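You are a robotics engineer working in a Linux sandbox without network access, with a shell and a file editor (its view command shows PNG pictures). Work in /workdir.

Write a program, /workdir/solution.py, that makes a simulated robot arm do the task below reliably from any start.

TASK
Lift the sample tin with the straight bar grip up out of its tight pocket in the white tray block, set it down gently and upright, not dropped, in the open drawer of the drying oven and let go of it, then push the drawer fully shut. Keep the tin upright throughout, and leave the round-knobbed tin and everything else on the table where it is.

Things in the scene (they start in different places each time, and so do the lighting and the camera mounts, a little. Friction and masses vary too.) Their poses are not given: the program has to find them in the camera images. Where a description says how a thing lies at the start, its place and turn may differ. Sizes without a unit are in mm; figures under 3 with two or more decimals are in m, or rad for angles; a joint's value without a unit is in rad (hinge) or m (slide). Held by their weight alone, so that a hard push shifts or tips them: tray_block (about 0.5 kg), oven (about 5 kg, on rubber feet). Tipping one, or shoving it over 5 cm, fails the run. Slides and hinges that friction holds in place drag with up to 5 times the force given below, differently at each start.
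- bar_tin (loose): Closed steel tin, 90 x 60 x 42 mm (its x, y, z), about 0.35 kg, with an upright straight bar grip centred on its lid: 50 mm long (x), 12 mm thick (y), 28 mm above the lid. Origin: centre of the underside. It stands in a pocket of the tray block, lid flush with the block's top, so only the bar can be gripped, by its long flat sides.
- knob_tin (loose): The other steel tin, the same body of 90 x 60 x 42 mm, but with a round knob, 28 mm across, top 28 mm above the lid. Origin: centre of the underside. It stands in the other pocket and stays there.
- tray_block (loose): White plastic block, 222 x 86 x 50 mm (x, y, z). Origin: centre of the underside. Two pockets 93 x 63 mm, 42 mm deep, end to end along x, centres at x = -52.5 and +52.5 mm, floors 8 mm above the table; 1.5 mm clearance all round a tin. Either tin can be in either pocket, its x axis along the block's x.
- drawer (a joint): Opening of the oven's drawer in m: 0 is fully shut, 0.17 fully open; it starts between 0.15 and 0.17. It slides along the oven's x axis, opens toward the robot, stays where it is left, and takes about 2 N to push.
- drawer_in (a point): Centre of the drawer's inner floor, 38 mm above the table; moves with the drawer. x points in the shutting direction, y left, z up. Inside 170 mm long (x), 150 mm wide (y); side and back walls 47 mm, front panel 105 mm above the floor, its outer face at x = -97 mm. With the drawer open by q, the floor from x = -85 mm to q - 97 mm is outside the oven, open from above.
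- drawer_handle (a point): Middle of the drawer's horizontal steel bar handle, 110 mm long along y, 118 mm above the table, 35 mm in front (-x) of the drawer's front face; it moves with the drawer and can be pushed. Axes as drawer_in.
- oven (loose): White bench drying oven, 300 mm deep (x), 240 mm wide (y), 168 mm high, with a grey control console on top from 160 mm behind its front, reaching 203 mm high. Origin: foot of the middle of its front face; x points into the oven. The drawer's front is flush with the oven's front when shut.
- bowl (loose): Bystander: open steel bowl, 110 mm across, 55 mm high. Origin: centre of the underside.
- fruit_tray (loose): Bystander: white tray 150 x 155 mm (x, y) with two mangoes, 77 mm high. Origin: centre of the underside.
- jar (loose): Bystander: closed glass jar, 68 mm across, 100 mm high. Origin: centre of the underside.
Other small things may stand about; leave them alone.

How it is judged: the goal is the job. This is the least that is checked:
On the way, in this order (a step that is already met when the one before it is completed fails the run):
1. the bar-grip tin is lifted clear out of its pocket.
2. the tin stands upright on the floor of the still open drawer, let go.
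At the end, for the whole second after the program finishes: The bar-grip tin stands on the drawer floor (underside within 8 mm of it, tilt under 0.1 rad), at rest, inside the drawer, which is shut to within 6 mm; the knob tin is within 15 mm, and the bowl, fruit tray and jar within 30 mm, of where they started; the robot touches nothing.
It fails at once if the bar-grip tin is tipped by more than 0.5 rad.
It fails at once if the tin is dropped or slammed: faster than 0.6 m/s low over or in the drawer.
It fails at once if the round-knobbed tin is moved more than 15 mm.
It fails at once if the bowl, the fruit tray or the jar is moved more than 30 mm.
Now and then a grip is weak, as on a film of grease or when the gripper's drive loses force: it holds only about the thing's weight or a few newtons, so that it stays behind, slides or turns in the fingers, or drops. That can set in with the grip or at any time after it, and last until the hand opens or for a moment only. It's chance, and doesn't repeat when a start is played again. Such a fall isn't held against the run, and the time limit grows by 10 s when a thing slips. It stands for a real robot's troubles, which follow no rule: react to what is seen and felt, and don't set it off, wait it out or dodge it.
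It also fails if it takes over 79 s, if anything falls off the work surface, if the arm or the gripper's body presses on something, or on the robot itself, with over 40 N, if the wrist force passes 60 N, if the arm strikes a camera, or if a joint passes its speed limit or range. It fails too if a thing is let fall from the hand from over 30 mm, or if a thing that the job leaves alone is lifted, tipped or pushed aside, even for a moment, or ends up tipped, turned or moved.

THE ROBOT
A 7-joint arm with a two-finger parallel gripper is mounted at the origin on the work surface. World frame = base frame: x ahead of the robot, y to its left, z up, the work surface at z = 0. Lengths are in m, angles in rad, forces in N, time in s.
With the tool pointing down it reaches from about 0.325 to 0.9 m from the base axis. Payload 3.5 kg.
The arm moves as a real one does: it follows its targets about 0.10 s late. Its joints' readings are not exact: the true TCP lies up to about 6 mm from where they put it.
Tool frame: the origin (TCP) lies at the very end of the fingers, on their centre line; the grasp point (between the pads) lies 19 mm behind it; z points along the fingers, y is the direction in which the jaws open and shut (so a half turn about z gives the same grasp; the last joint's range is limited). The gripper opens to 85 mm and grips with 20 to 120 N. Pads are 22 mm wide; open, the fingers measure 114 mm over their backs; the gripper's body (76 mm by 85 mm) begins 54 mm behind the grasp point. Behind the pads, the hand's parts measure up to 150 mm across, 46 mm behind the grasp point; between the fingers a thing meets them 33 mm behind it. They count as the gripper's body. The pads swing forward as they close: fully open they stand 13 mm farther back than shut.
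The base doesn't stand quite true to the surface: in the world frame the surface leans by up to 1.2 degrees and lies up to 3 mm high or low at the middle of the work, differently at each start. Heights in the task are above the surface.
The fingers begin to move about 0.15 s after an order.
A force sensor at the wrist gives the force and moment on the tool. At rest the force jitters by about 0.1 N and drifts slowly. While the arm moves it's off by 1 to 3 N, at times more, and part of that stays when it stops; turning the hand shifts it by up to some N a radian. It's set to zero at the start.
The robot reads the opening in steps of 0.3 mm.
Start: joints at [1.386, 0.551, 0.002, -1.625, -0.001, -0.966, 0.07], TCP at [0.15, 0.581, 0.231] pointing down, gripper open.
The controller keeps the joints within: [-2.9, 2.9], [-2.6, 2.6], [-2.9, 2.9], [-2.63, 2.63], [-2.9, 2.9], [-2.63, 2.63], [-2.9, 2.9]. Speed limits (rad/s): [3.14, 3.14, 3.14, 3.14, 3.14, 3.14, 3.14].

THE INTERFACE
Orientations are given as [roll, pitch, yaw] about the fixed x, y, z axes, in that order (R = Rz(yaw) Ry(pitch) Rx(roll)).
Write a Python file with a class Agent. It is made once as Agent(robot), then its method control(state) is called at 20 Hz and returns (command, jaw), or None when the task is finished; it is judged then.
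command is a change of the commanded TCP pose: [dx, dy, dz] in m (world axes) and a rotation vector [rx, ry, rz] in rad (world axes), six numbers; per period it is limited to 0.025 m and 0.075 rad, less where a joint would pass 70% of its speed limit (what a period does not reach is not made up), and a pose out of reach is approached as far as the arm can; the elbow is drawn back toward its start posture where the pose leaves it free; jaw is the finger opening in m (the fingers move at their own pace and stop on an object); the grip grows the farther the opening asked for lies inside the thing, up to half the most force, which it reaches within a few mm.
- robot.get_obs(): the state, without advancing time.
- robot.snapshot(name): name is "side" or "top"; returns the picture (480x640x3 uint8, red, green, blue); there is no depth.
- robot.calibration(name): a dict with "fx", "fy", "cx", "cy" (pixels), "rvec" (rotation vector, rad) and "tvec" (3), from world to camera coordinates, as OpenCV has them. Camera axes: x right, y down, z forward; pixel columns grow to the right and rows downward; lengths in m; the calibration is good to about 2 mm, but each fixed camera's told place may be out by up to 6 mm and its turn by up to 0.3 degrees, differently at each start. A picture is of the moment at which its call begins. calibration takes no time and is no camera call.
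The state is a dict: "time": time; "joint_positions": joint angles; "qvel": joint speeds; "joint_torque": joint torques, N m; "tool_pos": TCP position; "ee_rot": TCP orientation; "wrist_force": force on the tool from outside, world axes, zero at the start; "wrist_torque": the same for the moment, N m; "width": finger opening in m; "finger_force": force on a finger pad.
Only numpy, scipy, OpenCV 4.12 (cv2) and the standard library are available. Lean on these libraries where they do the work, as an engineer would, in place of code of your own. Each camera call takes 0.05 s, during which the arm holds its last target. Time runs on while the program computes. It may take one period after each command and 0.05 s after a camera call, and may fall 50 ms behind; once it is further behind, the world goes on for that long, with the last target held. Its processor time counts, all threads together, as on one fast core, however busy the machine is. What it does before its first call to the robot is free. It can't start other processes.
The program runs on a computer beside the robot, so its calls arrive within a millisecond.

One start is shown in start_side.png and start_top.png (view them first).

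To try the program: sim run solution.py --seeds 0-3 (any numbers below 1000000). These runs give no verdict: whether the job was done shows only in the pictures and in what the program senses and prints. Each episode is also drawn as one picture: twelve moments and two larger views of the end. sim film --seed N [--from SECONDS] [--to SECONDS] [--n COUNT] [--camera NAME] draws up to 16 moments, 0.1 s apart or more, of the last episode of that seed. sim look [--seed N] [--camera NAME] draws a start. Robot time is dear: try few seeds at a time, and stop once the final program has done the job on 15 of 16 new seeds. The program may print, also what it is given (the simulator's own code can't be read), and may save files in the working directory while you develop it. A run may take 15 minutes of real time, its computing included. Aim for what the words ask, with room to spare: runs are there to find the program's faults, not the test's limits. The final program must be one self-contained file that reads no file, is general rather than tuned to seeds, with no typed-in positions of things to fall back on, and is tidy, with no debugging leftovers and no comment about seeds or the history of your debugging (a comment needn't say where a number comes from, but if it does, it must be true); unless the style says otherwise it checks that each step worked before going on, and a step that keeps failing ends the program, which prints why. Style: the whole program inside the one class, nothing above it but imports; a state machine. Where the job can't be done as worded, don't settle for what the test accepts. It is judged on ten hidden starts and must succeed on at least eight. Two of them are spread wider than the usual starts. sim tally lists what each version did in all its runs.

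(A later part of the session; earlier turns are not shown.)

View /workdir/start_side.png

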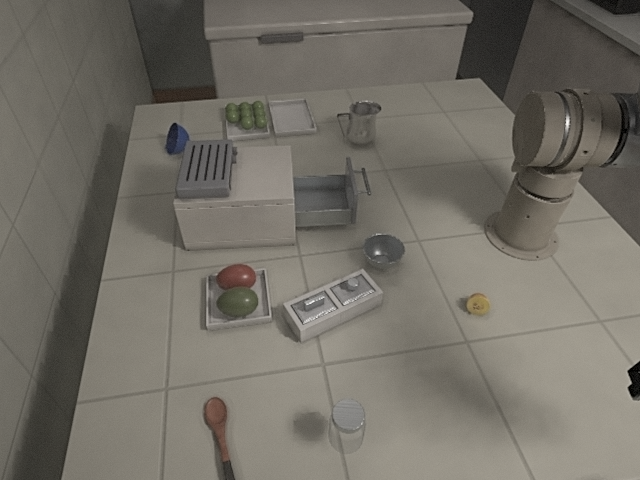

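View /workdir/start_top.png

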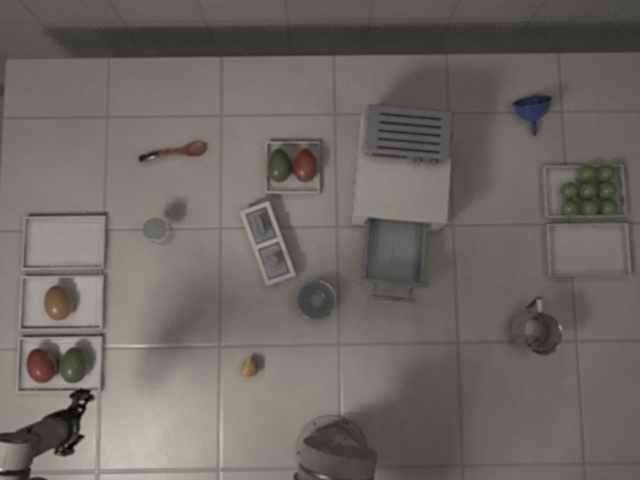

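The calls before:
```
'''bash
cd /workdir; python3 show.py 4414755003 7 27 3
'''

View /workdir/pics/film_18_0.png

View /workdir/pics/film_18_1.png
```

```text
7.08 touch    [458.7 372.8  46.4] e [-0.1 -0.3  1.2] tr [-2.0 -2.9 -2.5] F [-0.6  0.1  0.4] T [-0.4  1.2 -0.5] w 55.9/56.0 ff 0
7.23 touch    [458.8 372.8  45.8] e [-0.0 -0.3 -3.5] tr [-2.0 -2.9 -2.5] F [-3.0  0.1 11.3] T [-32.9  49.4  -6.8] w 55.9/56.0 ff 6
7.38 touch    [458.4 372.6  47.7] e [-0.4 -0.5 -5.7] tr [-2.0 -2.9 -2.5] F [-1.4 -0.4 -0.2] T [-1.6  2.2 -0.1] w 55.9/56.0 ff 0
7.53 touch    [459.1 373.0  52.9] e [ 0.3 -0.1 -0.5] tr [-2.0 -2.9 -2.5] F [-1.0  0.0  0.2] T [-0.4  1.6 -0.2] w 55.9/56.0 ff 0
7.68 touch    [458.8 373.0  52.8] e [-0.0 -0.1 -0.6] tr [-2.0 -2.9 -2.4] F [-0.8 -0.2  0.0] T [ 0.5  1.6 -0.0] w 55.9/56.0 ff 0
7.83 touch    [458.6 372.8  52.7] e [-0.2 -0.3 -0.7] tr [-1.9 -2.7 -2.0] F [-0.8  0.2  0.1] T [1.1 2.3 0.0] w 55.9/56.0 ff 0
7.98 centre   [458.7 372.9  53.3] e [-0.1 -0.2 -0.1] tr [-1.9 -2.6 -1.9] F [-0.7 -0.0  0.2] T [-0.3  1.7 -1.1] w 55.9/56.0 ff 0
8.13 centre   [458.7 373.0  53.6] e [-0.1 -0.2  0.2] tr [-1.9 -2.6 -1.9] F [-0.6  0.1  0.1] T [-0.4  0.8 -0.3] w 55.9/55.2 ff 0
8.28 centre   [458.6 372.9  53.5] e [-0.2 -0.2  0.1] tr [-1.9 -2.6 -1.9] F [-0.7  0.2  0.2] T [-0.2  0.6  0.3] w 55.9/52.8 ff 0
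8.43 centre   [458.7 373.0  53.5] e [-0.1 -0.1  0.1] tr [-1.9 -2.6 -1.9] F [-0.6  0.1  0.1] T [-0.5  1.5 -0.5] w 53.6/50.4 ff 0
8.58 centre   [458.8 373.1  53.5] e [-0.0 -0.0  0.1] tr [-1.9 -2.6 -1.9] F [-0.7  0.1  0.1] T [ 0.4  1.5 -0.1] w 51.2/48.0 ff 0
8.73 centre   [458.8 373.1  53.5] e [ 0.0 -0.0  0.1] tr [-1.9 -2.6 -1.9] F [-0.6  0.0  0.1] T [ 0.5  1.0 -0.1] w 48.9/45.6 ff 0
8.88 centre   [458.8 373.1  53.6] e [ 0.0 -0.0  0.2] tr [-1.9 -2.6 -1.9] F [-0.7  0.1  0.2] T [-0.4  1.8 -0.8] w 46.5/43.2 ff 0
9.03 centre   [458.8 373.1  53.6] e [ 0.0 -0.0  0.2] tr [-1.9 -2.6 -1.9] F [-0.6 -0.0  0.1] T [-0.3  0.6 -0.2] w 44.1/40.8 ff 0
9.18 centre   [458.8 373.1  53.6] e [ 0.0 -0.0  0.1] tr [-1.9 -2.6 -1.9] F [-0.6  0.0  0.2] T [ 0.2  1.0 -0.8] w 41.8/38.4 ff 0
9.33 centre   [458.8 373.1  53.6] e [ 0.0 -0.0  0.1] tr [-1.9 -2.6 -1.9] F [-0.7  0.1  0.2] T [-0.6  1.0  0.4] w 39.1/36.0 ff 0
9.48 centre   [458.8 373.1  53.6] e [ 0.0 -0.0  0.2] tr [-1.9 -2.6 -1.9] F [-0.7  0.1  0.3] T [-0.2  1.2 -0.7] w 36.7/33.6 ff 0
9.63 centre   [458.8 373.1  53.6] e [ 0.0 -0.0  0.1] tr [-1.9 -2.6 -1.9] F [-0.6  0.1  0.1] T [-0.7  0.8 -0.7] w 34.4/31.2 ff 0
9.78 centre   [458.8 373.1  53.6] e [ 0.0 -0.0  0.1] tr [-1.9 -2.6 -1.9] F [-0.6  0.0  0.1] T [-0.3  0.5 -0.3] w 32.0/28.8 ff 0
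9.93 centre   [458.8 373.1  53.6] e [ 0.0 -0.0  0.1] tr [-1.9 -2.6 -1.9] F [-0.6  0.2  0.2] T [-0.8  1.2 -0.4] w 29.7/26.4 ff 0
10.08 centre   [458.9 372.8  53.6] e [ 0.1 -0.9  0.2] tr [-1.9 -2.6 -1.9] F [-0.4 -0.6  0.7] T [-15.6  -0.2  -0.6] w 27.3/29.3 ff 0
10.23 centre   [458.9 372.8  53.6] e [ 0.3 -6.1  0.2] tr [-1.9 -2.6 -1.9] F [-0.5 -2.4  0.4] T [-46.8   0.4  -2.2] w 24.9/29.3 ff 1
10.38 centre   [459.0 377.8  53.9] e [ 0.5 -3.0  0.5] tr [-1.9 -2.6 -1.9] F [-0.4 -2.3  1.8] T [-47.7   0.4  -3.0] w 29.3/29.3 ff 1
10.53 centre   [458.9 380.6  53.8] e [ 0.4 -0.2  0.4] tr [-1.9 -2.6 -1.9] F [-0.2 -1.7  1.7] T [-39.4  -6.4  -0.8] w 29.3/29.3 ff 1
10.68 centre   [458.8 380.6  53.7] e [ 0.4 -0.2  0.3] tr [-2.0 -2.6 -2.0] F [-0.0 -2.3  2.1] T [-50.1 -12.7  -2.1] w 29.3/29.3 ff 1
10.83 grip     [458.7 381.1  53.7] e [0.2 0.4 0.3] tr [-2.1 -2.5 -2.1] F [ 0.2 -1.9  2.1] T [-49.3 -20.1  -1.4] w 29.3/26.3 ff 1
10.98 grip     [458.3 381.5  53.6] e [-0.2  0.7  0.2] tr [-2.1 -2.5 -2.1] F [-0.0 -1.9  1.8] T [-42.0 -14.3  -0.5] w 28.0/21.8 ff 1
11.13 grip     [458.0 381.1  53.3] e [-0.5  0.4 -0.1] tr [-2.1 -2.5 -2.1] F [-0.1 -1.8  1.4] T [-41.9 -13.3  -1.1] w 23.3/17.3 ff 1
11.28 grip     [458.0 380.8  53.1] e [-0.5  0.1 -0.3] tr [-2.1 -2.5 -2.1] F [-0.3 -2.0  1.4] T [-43.2 -11.6  -2.0] w 18.9/12.8 ff 1
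11.43 grip     [458.0 380.7  53.0] e [-0.5  0.0 -0.4] tr [-2.1 -2.5 -2.1] F [-0.5 -2.2  1.2] T [-44.1 -10.3  -1.8] w 14.5/8.3 ff 1
11.58 grip     [458.3 380.7  53.2] e [-0.2 -0.1 -0.2] tr [-2.1 -2.5 -2.1] F [-0.2 -1.8  2.7] T [-55.9 -18.3 -16.5] w 11.1/3.8 ff 56
11.73 grip     [458.3 380.9  53.2] e [-0.2  0.1 -0.2] tr [-2.1 -2.5 -2.1] F [-0.1 -2.0  2.2] T [-62.4 -19.6 -16.6] w 11.1/0.0 ff 57
11.88 grip     [458.3 380.9  53.2] e [-0.2  0.1 -0.2] tr [-2.1 -2.5 -2.1] F [-0.1 -1.8  1.5] T [-58.0 -20.8 -18.5] w 11.1/0.0 ff 57
12.03 grip     [458.2 380.9  53.2] e [-0.3  0.1 -0.2] tr [-2.1 -2.5 -2.1] F [ 1.0 -2.2  1.5] T [-77.6 -23.5 -66.8] w 10.8/0.0 ff 59
12.18 grip     [458.1 380.9  53.2] e [-0.4  0.2 -0.2] tr [-2.1 -2.5 -2.1] F [-0.1 -1.9 -1.1] T [-55.4  -6.0  -5.5] w 11.1/0.0 ff 50
12.33 lift     [458.1 380.9  53.2] e [-0.4  0.2 -0.5] tr [-2.1 -2.5 -2.1] F [-0.1 -1.6 -0.1] T [-46.9 -11.2  -5.2] w 11.1/0.0 ff 38
12.48 lift     [458.0 380.9  53.3] e [-0.5  0.1 -2.0] tr [-2.1 -2.5 -2.1] F [-0.6 -1.5 -2.7] T [-41.9  -6.8  -6.9] w 11.1/0.0 ff 38
12.63 lift     [457.9 380.9  54.8] e [-0.6  0.1 -3.1] tr [-2.1 -2.5 -2.1] F [-0.7 -1.0 -2.2] T [-35.0  -2.2  -6.2] w 11.1/0.0 ff 36
12.78 lift     [457.8 380.8  57.8] e [-0.7  0.1 -3.9] tr [-2.1 -2.5 -2.1] F [-1.1 -0.8 -2.3] T [-22.5   0.9  -4.7] w 11.1/0.0 ff 32
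12.93 lift     [458.0 380.9  61.9] e [-0.4  0.1 -4.6] tr [-2.1 -2.5 -2.1] F [-0.2 -0.5 -2.2] T [-24.2   2.6  -3.9] w 11.1/0.0 ff 33
13.08 lift     [458.2 380.9  66.7] e [-0.3  0.2 -5.1] tr [-2.1 -2.5 -2.1] F [-0.9  0.2 -2.8] T [-16.1   1.2  -3.7] w 10.8/0.0 ff 37
13.23 lift     [458.3 380.9  72.1] e [-0.2  0.2 -5.4] tr [-2.1 -2.5 -2.1] F [-0.0 -0.3 -2.6] T [-11.2   1.5  -1.4] w 10.4/0.0 ff 37
13.38 lift     [458.4 381.0  77.8] e [-0.1  0.2 -5.4] tr [-2.1 -2.5 -2.1] F [-0.8 -0.0 -2.8] T [-9.7  1.4 -1.0] w 8.1/0.0 ff 37
13.53 lift     [458.6 381.5  83.8] e [ 0.1  0.7 -4.9] tr [-2.1 -2.5 -2.1] F [-1.0  0.3 -0.3] T [0.3 2.3 0.9] w 0.0/0.0 ff 0
13.68 lift     [458.4 381.1  89.0] e [-0.1  0.3 -4.6] tr [-2.1 -2.5 -2.1] F [-0.4 -0.2 -0.3] T [0.6 1.7 0.4] w 0.0/0.0 ff 0
13.83 lift     [458.4 380.9  93.8] e [-0.1  0.1 -3.9] tr [-2.1 -2.5 -2.1] F [-0.2  0.0 -0.7] T [-0.2  1.6 -0.5] w 0.0/0.0 ff 0
13.98 lift     [458.3 380.9  97.8] e [-0.2  0.2 -3.0] tr [-2.1 -2.5 -2.1] F [-0.8  0.4  0.2] T [-0.1  1.8  0.1] w 0.0/0.0 ff 0
14.13 lift     [458.3 380.9 100.8] e [-0.2  0.1 -1.9] tr [-2.1 -2.5 -2.1] F [-0.7  0.2 -0.1] T [0.5 1.3 0.0] w 0.0/0.0 ff 0
14.28 lift     [458.3 380.9 102.7] e [-0.2  0.1 -0.7] tr [-2.1 -2.5 -2.1] F [-0.8  0.2  0.2] T [-0.0  1.3  0.8] w 0.0/0.0 ff 0
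14.43 lift     [458.1 380.7 103.5] e [-0.4 -0.0 -7.7] tr [-2.1 -2.5 -2.1] F [-0.8  0.4 -0.5] T [ 0.5  1.1 -0.2] w 0.0/0.0 ff 0
14.58 lift     [457.5 380.1 111.1] e [ -1.0  -0.6 -19.6] tr [-2.1 -2.5 -2.1] F [-1.2  0.9 -1.1] T [-0.0  2.0 -0.3] w 0.0/0.0 ff 0
14.73 lift     [458.4 380.9 132.0] e [ -0.1   0.2 -20.0] tr [-2.1 -2.5 -2.1] F [-1.4  0.1 -0.1] T [-0.1  1.5 -0.0] w 0.0/0.0 ff 0
14.88 lift     [459.1 381.3 154.0] e [  0.6   0.5 -10.5] tr [-2.1 -2.5 -2.1] F [-0.2 -0.2  1.6] T [-0.2  2.5  0.0] w 0.0/0.0 ff 0
15.03 lift     [459.0 381.5 165.5] e [0.5 0.7 0.1] tr [-2.1 -2.5 -2.1] F [-0.5 -0.5  0.6] T [-0.2  0.9 -0.2] w 0.0/0.0 ff 0
15.18 lift     [458.2 380.8 165.3] e [-0.3  0.1 -0.1] tr [-2.1 -2.5 -2.1] F [-0.9 -0.2 -0.3] T [-1.6  2.9 -0.1] w 0.0/0.0 ff 0
15.33 lift     [458.3 380.8 165.1] e [-0.2  0.0 -0.3] tr [-2.1 -2.5 -2.1] F [-0.7  0.0 -0.3] T [ 0.4  1.7 -0.3] w 0.0/0.0 ff 0
15.48 carry    [458.3 380.8 165.1] e [-0.3  0.4 -0.3] tr [-2.1 -2.5 -2.1] F [-0.7 -0.1 -0.1] T [-0.1  1.9 -0.9] w 0.0/0.0 ff 0
15.63 carry    [458.5 380.5 165.0] e [-1.3  5.2 -0.4] tr [-2.1 -2.5 -2.1] F [-0.9  0.3 -0.2] T [ 2.9  1.2 -0.1] w 0.0/0.0 ff 0
15.78 carry    [459.4 375.1 164.8] e [-3.1 10.6 -0.6] tr [-2.1 -2.5 -2.1] F [-0.7  0.7 -0.8] T [2.4 2.0 0.0] w 0.0/0.0 ff 0
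15.93 carry    [462.2 364.3 165.2] e [-4.3 16.3 -0.2] tr [-2.1 -2.5 -2.1] F [-0.7  0.8  0.6] T [ 1.5  1.7 -0.1] w 0.0/0.0 ff 0
16.08 carry    [466.6 347.2 165.4] e [-5.1 20.7  0.0] tr [-2.1 -2.5 -2.1] F [-1.5 -0.7 -0.9] T [ 1.3  2.4 -0.1] w 0.0/0.0 ff 0
16.23 carry    [472.0 325.3 165.5] e [-6.0 24.6  0.1] tr [-2.1 -2.5 -2.1] F [-1.1  1.3 -0.4] T [1.7 1.1 0.8] w 0.0/0.0 ff 0
16.38 carry    [478.4 299.3 165.7] e [-6.8 28.0  0.3] tr [-2.1 -2.5 -2.1] F [-0.5  0.7  0.3] T [ 1.8  1.8 -0.1] w 0.0/0.0 ff 0
16.53 carry    [485.7 269.9 165.8] e [-7.3 30.5  0.4] tr [-2.1 -2.5 -2.1] F [-1.7  0.4 -0.6] T [ 1.6  1.9 -0.2] w 0.0/0.0 ff 0
16.68 carry    [493.5 237.8 165.9] e [-7.7 32.0  0.5] tr [-2.1 -2.5 -2.1] F [-0.4  0.3  1.0] T [ 1.3  2.2 -0.3] w 0.0/0.0 ff 0
16.83 carry    [501.7 204.2 166.0] e [-7.8 32.5  0.6] tr [-2.1 -2.5 -2.1] F [-0.0  1.1 -1.4] T [0.3 1.6 0.9] w 0.0/0.0 ff 0
16.98 carry    [510.0 169.8 166.1] e [-7.7 31.7  0.7] tr [-2.1 -2.5 -2.1] F [-1.6  0.1  1.6] T [ 0.4  1.9 -0.5] w 0.0/0.0 ff 0
17.13 carry    [518.1 135.6 166.2] e [-7.4 29.5  0.8] tr [-2.1 -2.5 -2.1] F [-1.0  1.0 -0.1] T [-0.5  0.7  1.0] w 0.0/0.0 ff 0
17.28 carry    [525.5 103.6 166.1] e [-7.2 26.9  0.7] tr [-2.1 -2.5 -2.1] F [-0.1 -0.7 -0.7] T [-0.5  0.8 -0.4] w 0.0/0.0 ff 0
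17.43 carry    [532.6  74.3 166.5] e [-6.4 23.3  1.1] tr [-2.1 -2.5 -2.1] F [-1.1 -0.2 -0.5] T [-1.1  1.7  0.5] w 0.0/0.0 ff 0
17.58 carry    [538.8  48.5 166.4] e [-5.5 19.0  1.0] tr [-2.1 -2.5 -2.1] F [-0.8  0.4 -0.3] T [-1.0  1.1  0.5] w 0.0/0.0 ff 0
17.73 carry    [543.8  27.1 166.4] e [-4.4 14.1  1.0] tr [-2.1 -2.5 -2.1] F [-0.2  1.0  0.2] T [-2.5  2.4 -0.6] w 0.0/0.0 ff 0
17.88 carry    [548.0  11.8 165.9] e [-2.9  9.8  0.5] tr [-2.1 -2.5 -2.1] F [0.3 0.4 0.6] T [-0.2  1.3 -0.3] w 0.0/0.0 ff 0
18.03 carry    [550.6   1.8 165.4] e [-1.5  4.7  0.0] tr [-2.1 -2.5 -2.1] F [-0.6  0.5 -0.1] T [-2.5  0.6  0.2] w 0.0/0.0 ff 0
18.18 carry    [551.9  -2.6 165.3] e [-0.9  3.7 -0.1] tr [-2.1 -2.5 -2.1] F [-0.5 -0.1  0.3] T [-1.9  0.6 -0.3] w 0.0/0.0 ff 0
18.33 carry    [552.9  -5.6 165.4] e [-2.7 16.1  0.0] tr [-2.1 -2.5 -2.1] F [ 0.1  1.1 -0.0] T [6.2 2.7 0.5] w 0.0/0.0 ff 0
18.48 carry    [555.9 -21.7 165.5] e [-4.4 25.9  0.0] tr [-2.1 -2.5 -2.1] F [-1.4  0.9  0.7] T [4.6 2.2 0.7] w 0.0/0.0 ff 0
18.63 carry    [560.2 -49.5 165.4] e [-6.1 30.9 -0.0] tr [-2.1 -2.5 -2.1] F [-0.9  0.1 -0.3] T [1.7 2.6 0.8] w 0.0/0.0 ff 0
18.78 carry    [566.0 -82.4 165.2] e [-6.5 32.4 -0.2] tr [-2.1 -2.5 -2.1] F [-2.3  1.6  1.2] T [1.8 1.3 0.1] w 0.0/0.0 ff 0
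18.93 carry    [ 572.0 -117.1  165.0] e [-6.2 28.6 -0.4] tr [-2.1 -2.5 -2.1] F [-0.2 -0.6  0.5] T [-0.9  1.4 -0.6] w 0.0/0.0 ff 0
19.08 carry    [ 577.3 -148.2  164.7] e [-5.1 20.3 -0.7] tr [-2.1 -2.5 -2.1] F [-0.1 -0.9 -0.6] T [-2.7  1.5  0.2] w 0.0/0.0 ff 0
19.23 carry    [ 581.2 -170.5  164.5] e [-3.1  9.2 -0.9] tr [-2.1 -2.5 -2.1] F [ 0.4 -1.1  0.0] T [-5.3  0.8  0.0] w 0.0/0.0 ff 0
19.38 carry    [ 583.6 -179.9  164.8] e [-0.9  0.5 -0.6] tr [-2.1 -2.5 -2.1] F [-0.1 -0.5 -0.1] T [-4.2  1.2 -0.3] w 0.0/0.0 ff 0
19.53 carry    [ 584.2 -179.6  165.2] e [-0.3  0.8 -0.2] tr [-2.1 -2.5 -2.1] F [-0.4  0.2 -0.0] T [3.4 1.0 0.6] w 0.0/0.0 ff 0
19.68 carry    [ 584.3 -179.8  165.3] e [-0.1  0.6 -0.1] tr [-1.9 -2.8 -1.9] F [-1.1 -0.1  0.1] T [0.2 1.3 0.1] w 0.0/0.0 ff 0
19.83 carry    [ 584.8 -179.8  165.5] e [0.3 0.7 0.1] tr [-2.0 -3.2 -1.9] F [-0.6 -0.0 -0.1] T [ 0.9  1.7 -0.6] w 0.0/0.0 ff 0
19.98 set_down [ 584.5 -180.6  165.7] e [-0.0 -0.2  2.9] tr [-2.0 -3.3 -1.9] F [-1.1 -0.1  0.0] T [-0.1  2.5 -0.1] w 0.0/0.0 ff 0
20.13 set_down [ 585.7 -181.4  163.4] e [ 1.2 -1.0 12.7] tr [-2.0 -3.3 -1.9] F [-0.9  0.4  1.1] T [-0.4 -1.4  1.0] w 0.0/0.0 ff 0
20.28 set_down [ 584.9 -181.3  150.3] e [ 0.4 -0.9 16.6] tr [-2.0 -3.3 -1.9] F [-1.1  0.6  0.3] T [ 1.0  1.6 -0.0] w 0.0/0.0 ff 0
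20.43 set_down [ 584.1 -181.1  132.3] e [-0.4 -0.7 13.2] tr [-2.0 -3.3 -1.9] F [ 0.1  0.9 -1.1] T [-0.1  1.3  0.4] w 0.0/0.0 ff 0
20.58 set_down [ 583.7 -180.9  117.9] e [-0.8 -0.5  4.5] tr [-2.0 -3.3 -1.9] F [-1.0 -0.9 -0.4] T [ 0.2  0.6 -0.2] w 0.0/0.0 ff 0
20.73 set_down [ 583.9 -181.0  113.0] e [-0.6 -0.6 -0.4] tr [-2.0 -3.3 -1.9] F [-0.8 -0.1  0.1] T [1.6 0.9 0.5] w 0.0/0.0 ff 0
20.88 set_down [ 584.3 -181.1  113.3] e [-0.2 -0.7  1.4] tr [-2.0 -3.3 -1.9] F [-1.1 -0.3  0.0] T [ 0.7  3.2 -0.1] w 0.0/0.0 ff 0
21.03 set_down [ 585.0 -181.3  112.9] e [ 0.6 -0.9  3.3] tr [-2.0 -3.3 -1.9] F [-0.5  0.0  0.3] T [ 0.9  1.0 -0.6] w 0.0/0.0 ff 0
21.18 set_down [ 584.5 -181.1  110.0] e [ 0.0 -0.7  2.6] tr [-2.0 -3.3 -1.9] F [-0.7  0.0 -0.6] T [ 0.4  1.8 -0.3] w 0.0/0.0 ff 0
21.33 set_down [ 584.4 -181.1  107.4] e [-0.1 -0.7  2.3] tr [-2.0 -3.3 -1.9] F [-0.5  0.2  0.1] T [1.0 2.0 0.0] w 0.0/0.0 ff 0
21.48 set_down [ 584.4 -181.1  105.1] e [-0.1 -0.7  2.2] tr [-2.0 -3.3 -1.9] F [-0.7  0.1 -0.1] T [0.4 1.0 0.2] w 0.0/0.0 ff 0
21.63 set_down [ 584.4 -181.1  102.9] e [-0.1 -0.7  2.2] tr [-2.0 -3.3 -1.9] F [-0.4 -0.1  0.2] T [ 0.2  1.0 -0.4] w 0.0/0.0 ff 0
21.78 set_down [ 584.4 -181.1  100.6] e [-0.1 -0.7  2.2] tr [-2.0 -3.3 -1.9] F [-0.5  0.1  0.2] T [0.9 1.4 0.2] w 0.0/0.0 ff 0
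21.93 set_down [ 584.4 -181.1   98.4] e [-0.1 -0.7  2.2] tr [-2.0 -3.3 -1.9] F [-0.6  0.2  0.0] T [ 0.4  0.9 -0.0] w 0.0/0.0 ff 0
22.08 set_down [ 584.4 -181.1   96.1] e [-0.1 -0.7  2.2] tr [-2.0 -3.3 -1.9] F [-0.4  0.1  0.0] T [ 1.0  1.6 -0.5] w 0.0/0.0 ff 0
22.23 set_down [ 584.4 -181.1   93.9] e [-0.1 -0.7  2.2] tr [-2.0 -3.3 -1.9] F [-0.3  0.1  0.2] T [ 0.6  1.5 -0.4] w 0.0/0.0 ff 0
22.38 set_down [ 584.4 -181.1   91.6] e [-0.1 -0.7  2.2] tr [-2.0 -3.3 -1.9] F [-0.7 -0.0  0.3] T [ 0.1  0.6 -0.8] w 0.0/0.0 ff 0
22.53 set_down [ 584.4 -181.1   89.4] e [-0.1 -0.7  2.2] tr [-2.0 -3.3 -1.9] F [-0.7  0.1  0.3] T [ 0.0  1.0 -0.2] w 0.0/0.0 ff 0
22.68 set_down [ 584.4 -181.1   87.1] e [-0.1 -0.7  2.2] tr [-2.0 -3.3 -1.9] F [-0.5 -0.1  0.5] T [0.3 0.4 0.7] w 0.0/0.0 ff 0
22.83 set_down [ 584.4 -181.1   84.9] e [-0.1 -0.7  2.2] tr [-2.0 -3.3 -1.9] F [-0.5  0.3  0.4] T [0.9 1.5 0.4] w 0.0/0.0 ff 0
22.98 set_down [ 584.4 -181.1   82.6] e [-0.1 -0.7  2.2] tr [-2.0 -3.3 -1.9] F [-0.4  0.2  0.6] T [0.0 1.5 0.2] w 0.0/0.0 ff 0
23.13 set_down [ 584.4 -181.1   80.4] e [-0.1 -0.7  2.2] tr [-2.0 -3.3 -1.9] F [-0.9  0.2 -0.2] T [0.2 0.9 0.8] w 0.0/0.0 ff 0
23.28 set_down [ 584.4 -181.1   78.1] e [-0.1 -0.7  2.2] tr [-2.0 -3.3 -1.9] F [-0.8  0.3  0.5] T [1.0 1.2 0.7] w 0.0/0.0 ff 0
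23.43 set_down [ 584.4 -181.1   75.9] e [-0.1 -0.7  2.2] tr [-2.0 -3.3 -1.9] F [-0.6  0.4  0.2] T [-0.0  1.5 -0.3] w 0.0/0.0 ff 0
23.58 set_down [ 584.4 -181.1   73.6] e [-0.1 -0.7  2.2] tr [-2.0 -3.3 -1.9] F [-1.1  0.2  0.3] T [ 0.5  0.8 -0.0] w 0.0/0.0 ff 0
23.73 set_down [ 584.4 -181.1   71.4] e [-0.1 -0.7  2.2] tr [-2.0 -3.3 -1.9] F [-0.9  0.0 -0.1] T [ 0.5  1.3 -0.1] w 0.0/0.0 ff 0
23.88 set_down [ 584.4 -181.1   69.1] e [-0.1 -0.7  2.2] tr [-2.0 -3.3 -1.9] F [-0.6  0.3  0.0] T [0.2 2.1 0.3] w 0.0/0.0 ff 0
24.03 set_down [ 584.4 -181.1   66.9] e [-0.1 -0.7  2.2] tr [-2.0 -3.3 -1.9] F [-0.4  0.3  0.1] T [0.3 2.1 1.0] w 0.0/0.0 ff 0
24.18 set_down [ 584.4 -181.1   64.6] e [-0.1 -0.7  2.2] tr [-2.0 -3.3 -1.9] F [-0.8  0.1  0.6] T [0.8 1.0 0.2] w 0.0/0.0 ff 0
24.33 set_down [ 584.4 -181.1   62.4] e [-0.1 -0.7  2.2] tr [-2.0 -3.3 -1.9] F [-0.6 -0.5  0.3] T [-0.2  0.9  0.2] w 0.0/0.0 ff 0
24.48 set_down [ 584.4 -181.1   60.1] e [-0.1 -0.7  2.2] tr [-2.0 -3.3 -1.9] F [-0.3  0.2  0.1] T [-0.2  1.0  0.7] w 0.0/0.0 ff 0
24.63 set_down [ 584.4 -181.1   57.9] e [-0.1 -0.7  2.2] tr [-2.0 -3.3 -1.9] F [-0.8  0.2 -0.3] T [ 0.4  1.5 -0.2] w 0.0/0.0 ff 0
24.78 set_down [ 584.4 -181.1   55.6] e [-0.1 -0.7  2.2] tr [-2.0 -3.3 -1.9] F [-0.4  0.4 -0.2] T [-0.3  1.7  0.5] w 0.0/0.0 ff 0
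24.93 set_down [ 584.2 -181.1   53.5] e [-0.3 -0.6  0.1] tr [-2.0 -3.3 -1.9] F [-0.4  0.1 -0.0] T [-0.4  1.8 -0.1] w 0.0/0.0 ff 0
25.08 set_down [ 584.3 -181.1   53.4] e [-0.2 -0.7 -0.0] tr [-2.0 -3.3 -1.9] F [-0.3  0.1  0.2] T [ 0.0  1.5 -0.0] w 0.0/0.0 ff 0
25.23 set_down [ 584.2 -181.1   53.4] e [-0.2 -0.7 -0.0] tr [-2.0 -3.3 -1.9] F [-0.5  0.1  0.3] T [0.7 0.9 0.2] w 0.0/45.0 ff 0
25.38 set_down [ 584.2 -181.1   53.3] e [-0.3 -0.7 -0.1] tr [-2.0 -3.3 -1.9] F [-0.6  0.2  0.2] T [ 0.7  0.4 -0.2] w 13.5/45.0 ff 0
25.53 set_down [ 584.2 -181.1   53.3] e [-0.3 -0.6 -0.1] tr [-2.0 -3.3 -1.9] F [-0.5  0.1  0.0] T [0.3 1.7 0.3] w 35.7/45.0 ff 0
25.68 set_down [ 584.1 -181.1   53.4] e [-0.4 -0.6 -0.0] tr [-2.0 -3.3 -1.9] F [-0.5  0.1  0.1] T [ 0.6  1.6 -0.1] w 45.2/45.0 ff 0
25.83 set_down [ 584.1 -181.1   53.4] e [-0.4 -0.6 -0.0] tr [-2.0 -3.3 -1.9] F [-0.5  0.1  0.2] T [1.0 1.0 0.3] w 45.2/45.0 ff 0
25.98 set_down [ 584.2 -181.1   53.4] e [-0.2 -0.7 -2.9] tr [-2.0 -3.3 -1.9] F [-0.5  0.2  0.1] T [-0.1  1.0  0.4] w 45.2/45.0 ff 0
26.13 set_down [ 583.3 -180.8   55.8] e [ -1.1  -0.3 -15.5] tr [-2.0 -3.3 -1.9] F [-1.1 -0.2 -1.2] T [0.2 2.8 0.7] w 45.2/45.0 ff 0
26.28 set_down [ 583.7 -181.0   71.8] e [ -0.8  -0.6 -24.9] tr [-2.0 -3.3 -1.9] F [-0.1 -0.4 -1.1] T [0.2 1.5 0.1] w 45.2/45.0 ff 0
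26.43 set_down [ 584.4 -181.2   98.8] e [ -0.1  -0.7 -30.4] tr [-2.0 -3.3 -1.9] F [-0.8 -0.2 -1.4] T [ 0.3  1.8 -0.6] w 45.2/45.0 ff 0
26.58 set_down [ 584.5 -181.2  131.8] e [ -0.0  -0.7 -32.4] tr [-2.0 -3.3 -1.9] F [-0.8  0.8 -1.4] T [ 0.7  1.8 -0.1] w 45.2/45.0 ff 0
26.73 set_down [ 584.4 -181.2  167.3] e [ -0.0  -0.8 -29.4] tr [-2.0 -3.3 -1.9] F [-2.0 -0.5  1.1] T [ 0.8  1.8 -0.3] w 45.2/45.0 ff 0
26.88 set_down [ 584.5 -181.1  200.0] e [  0.1  -0.7 -22.2] tr [-2.0 -3.3 -1.9] F [-1.4  0.9  0.9] T [ 1.0  3.0 -0.3] w 45.2/45.0 ff 0
```

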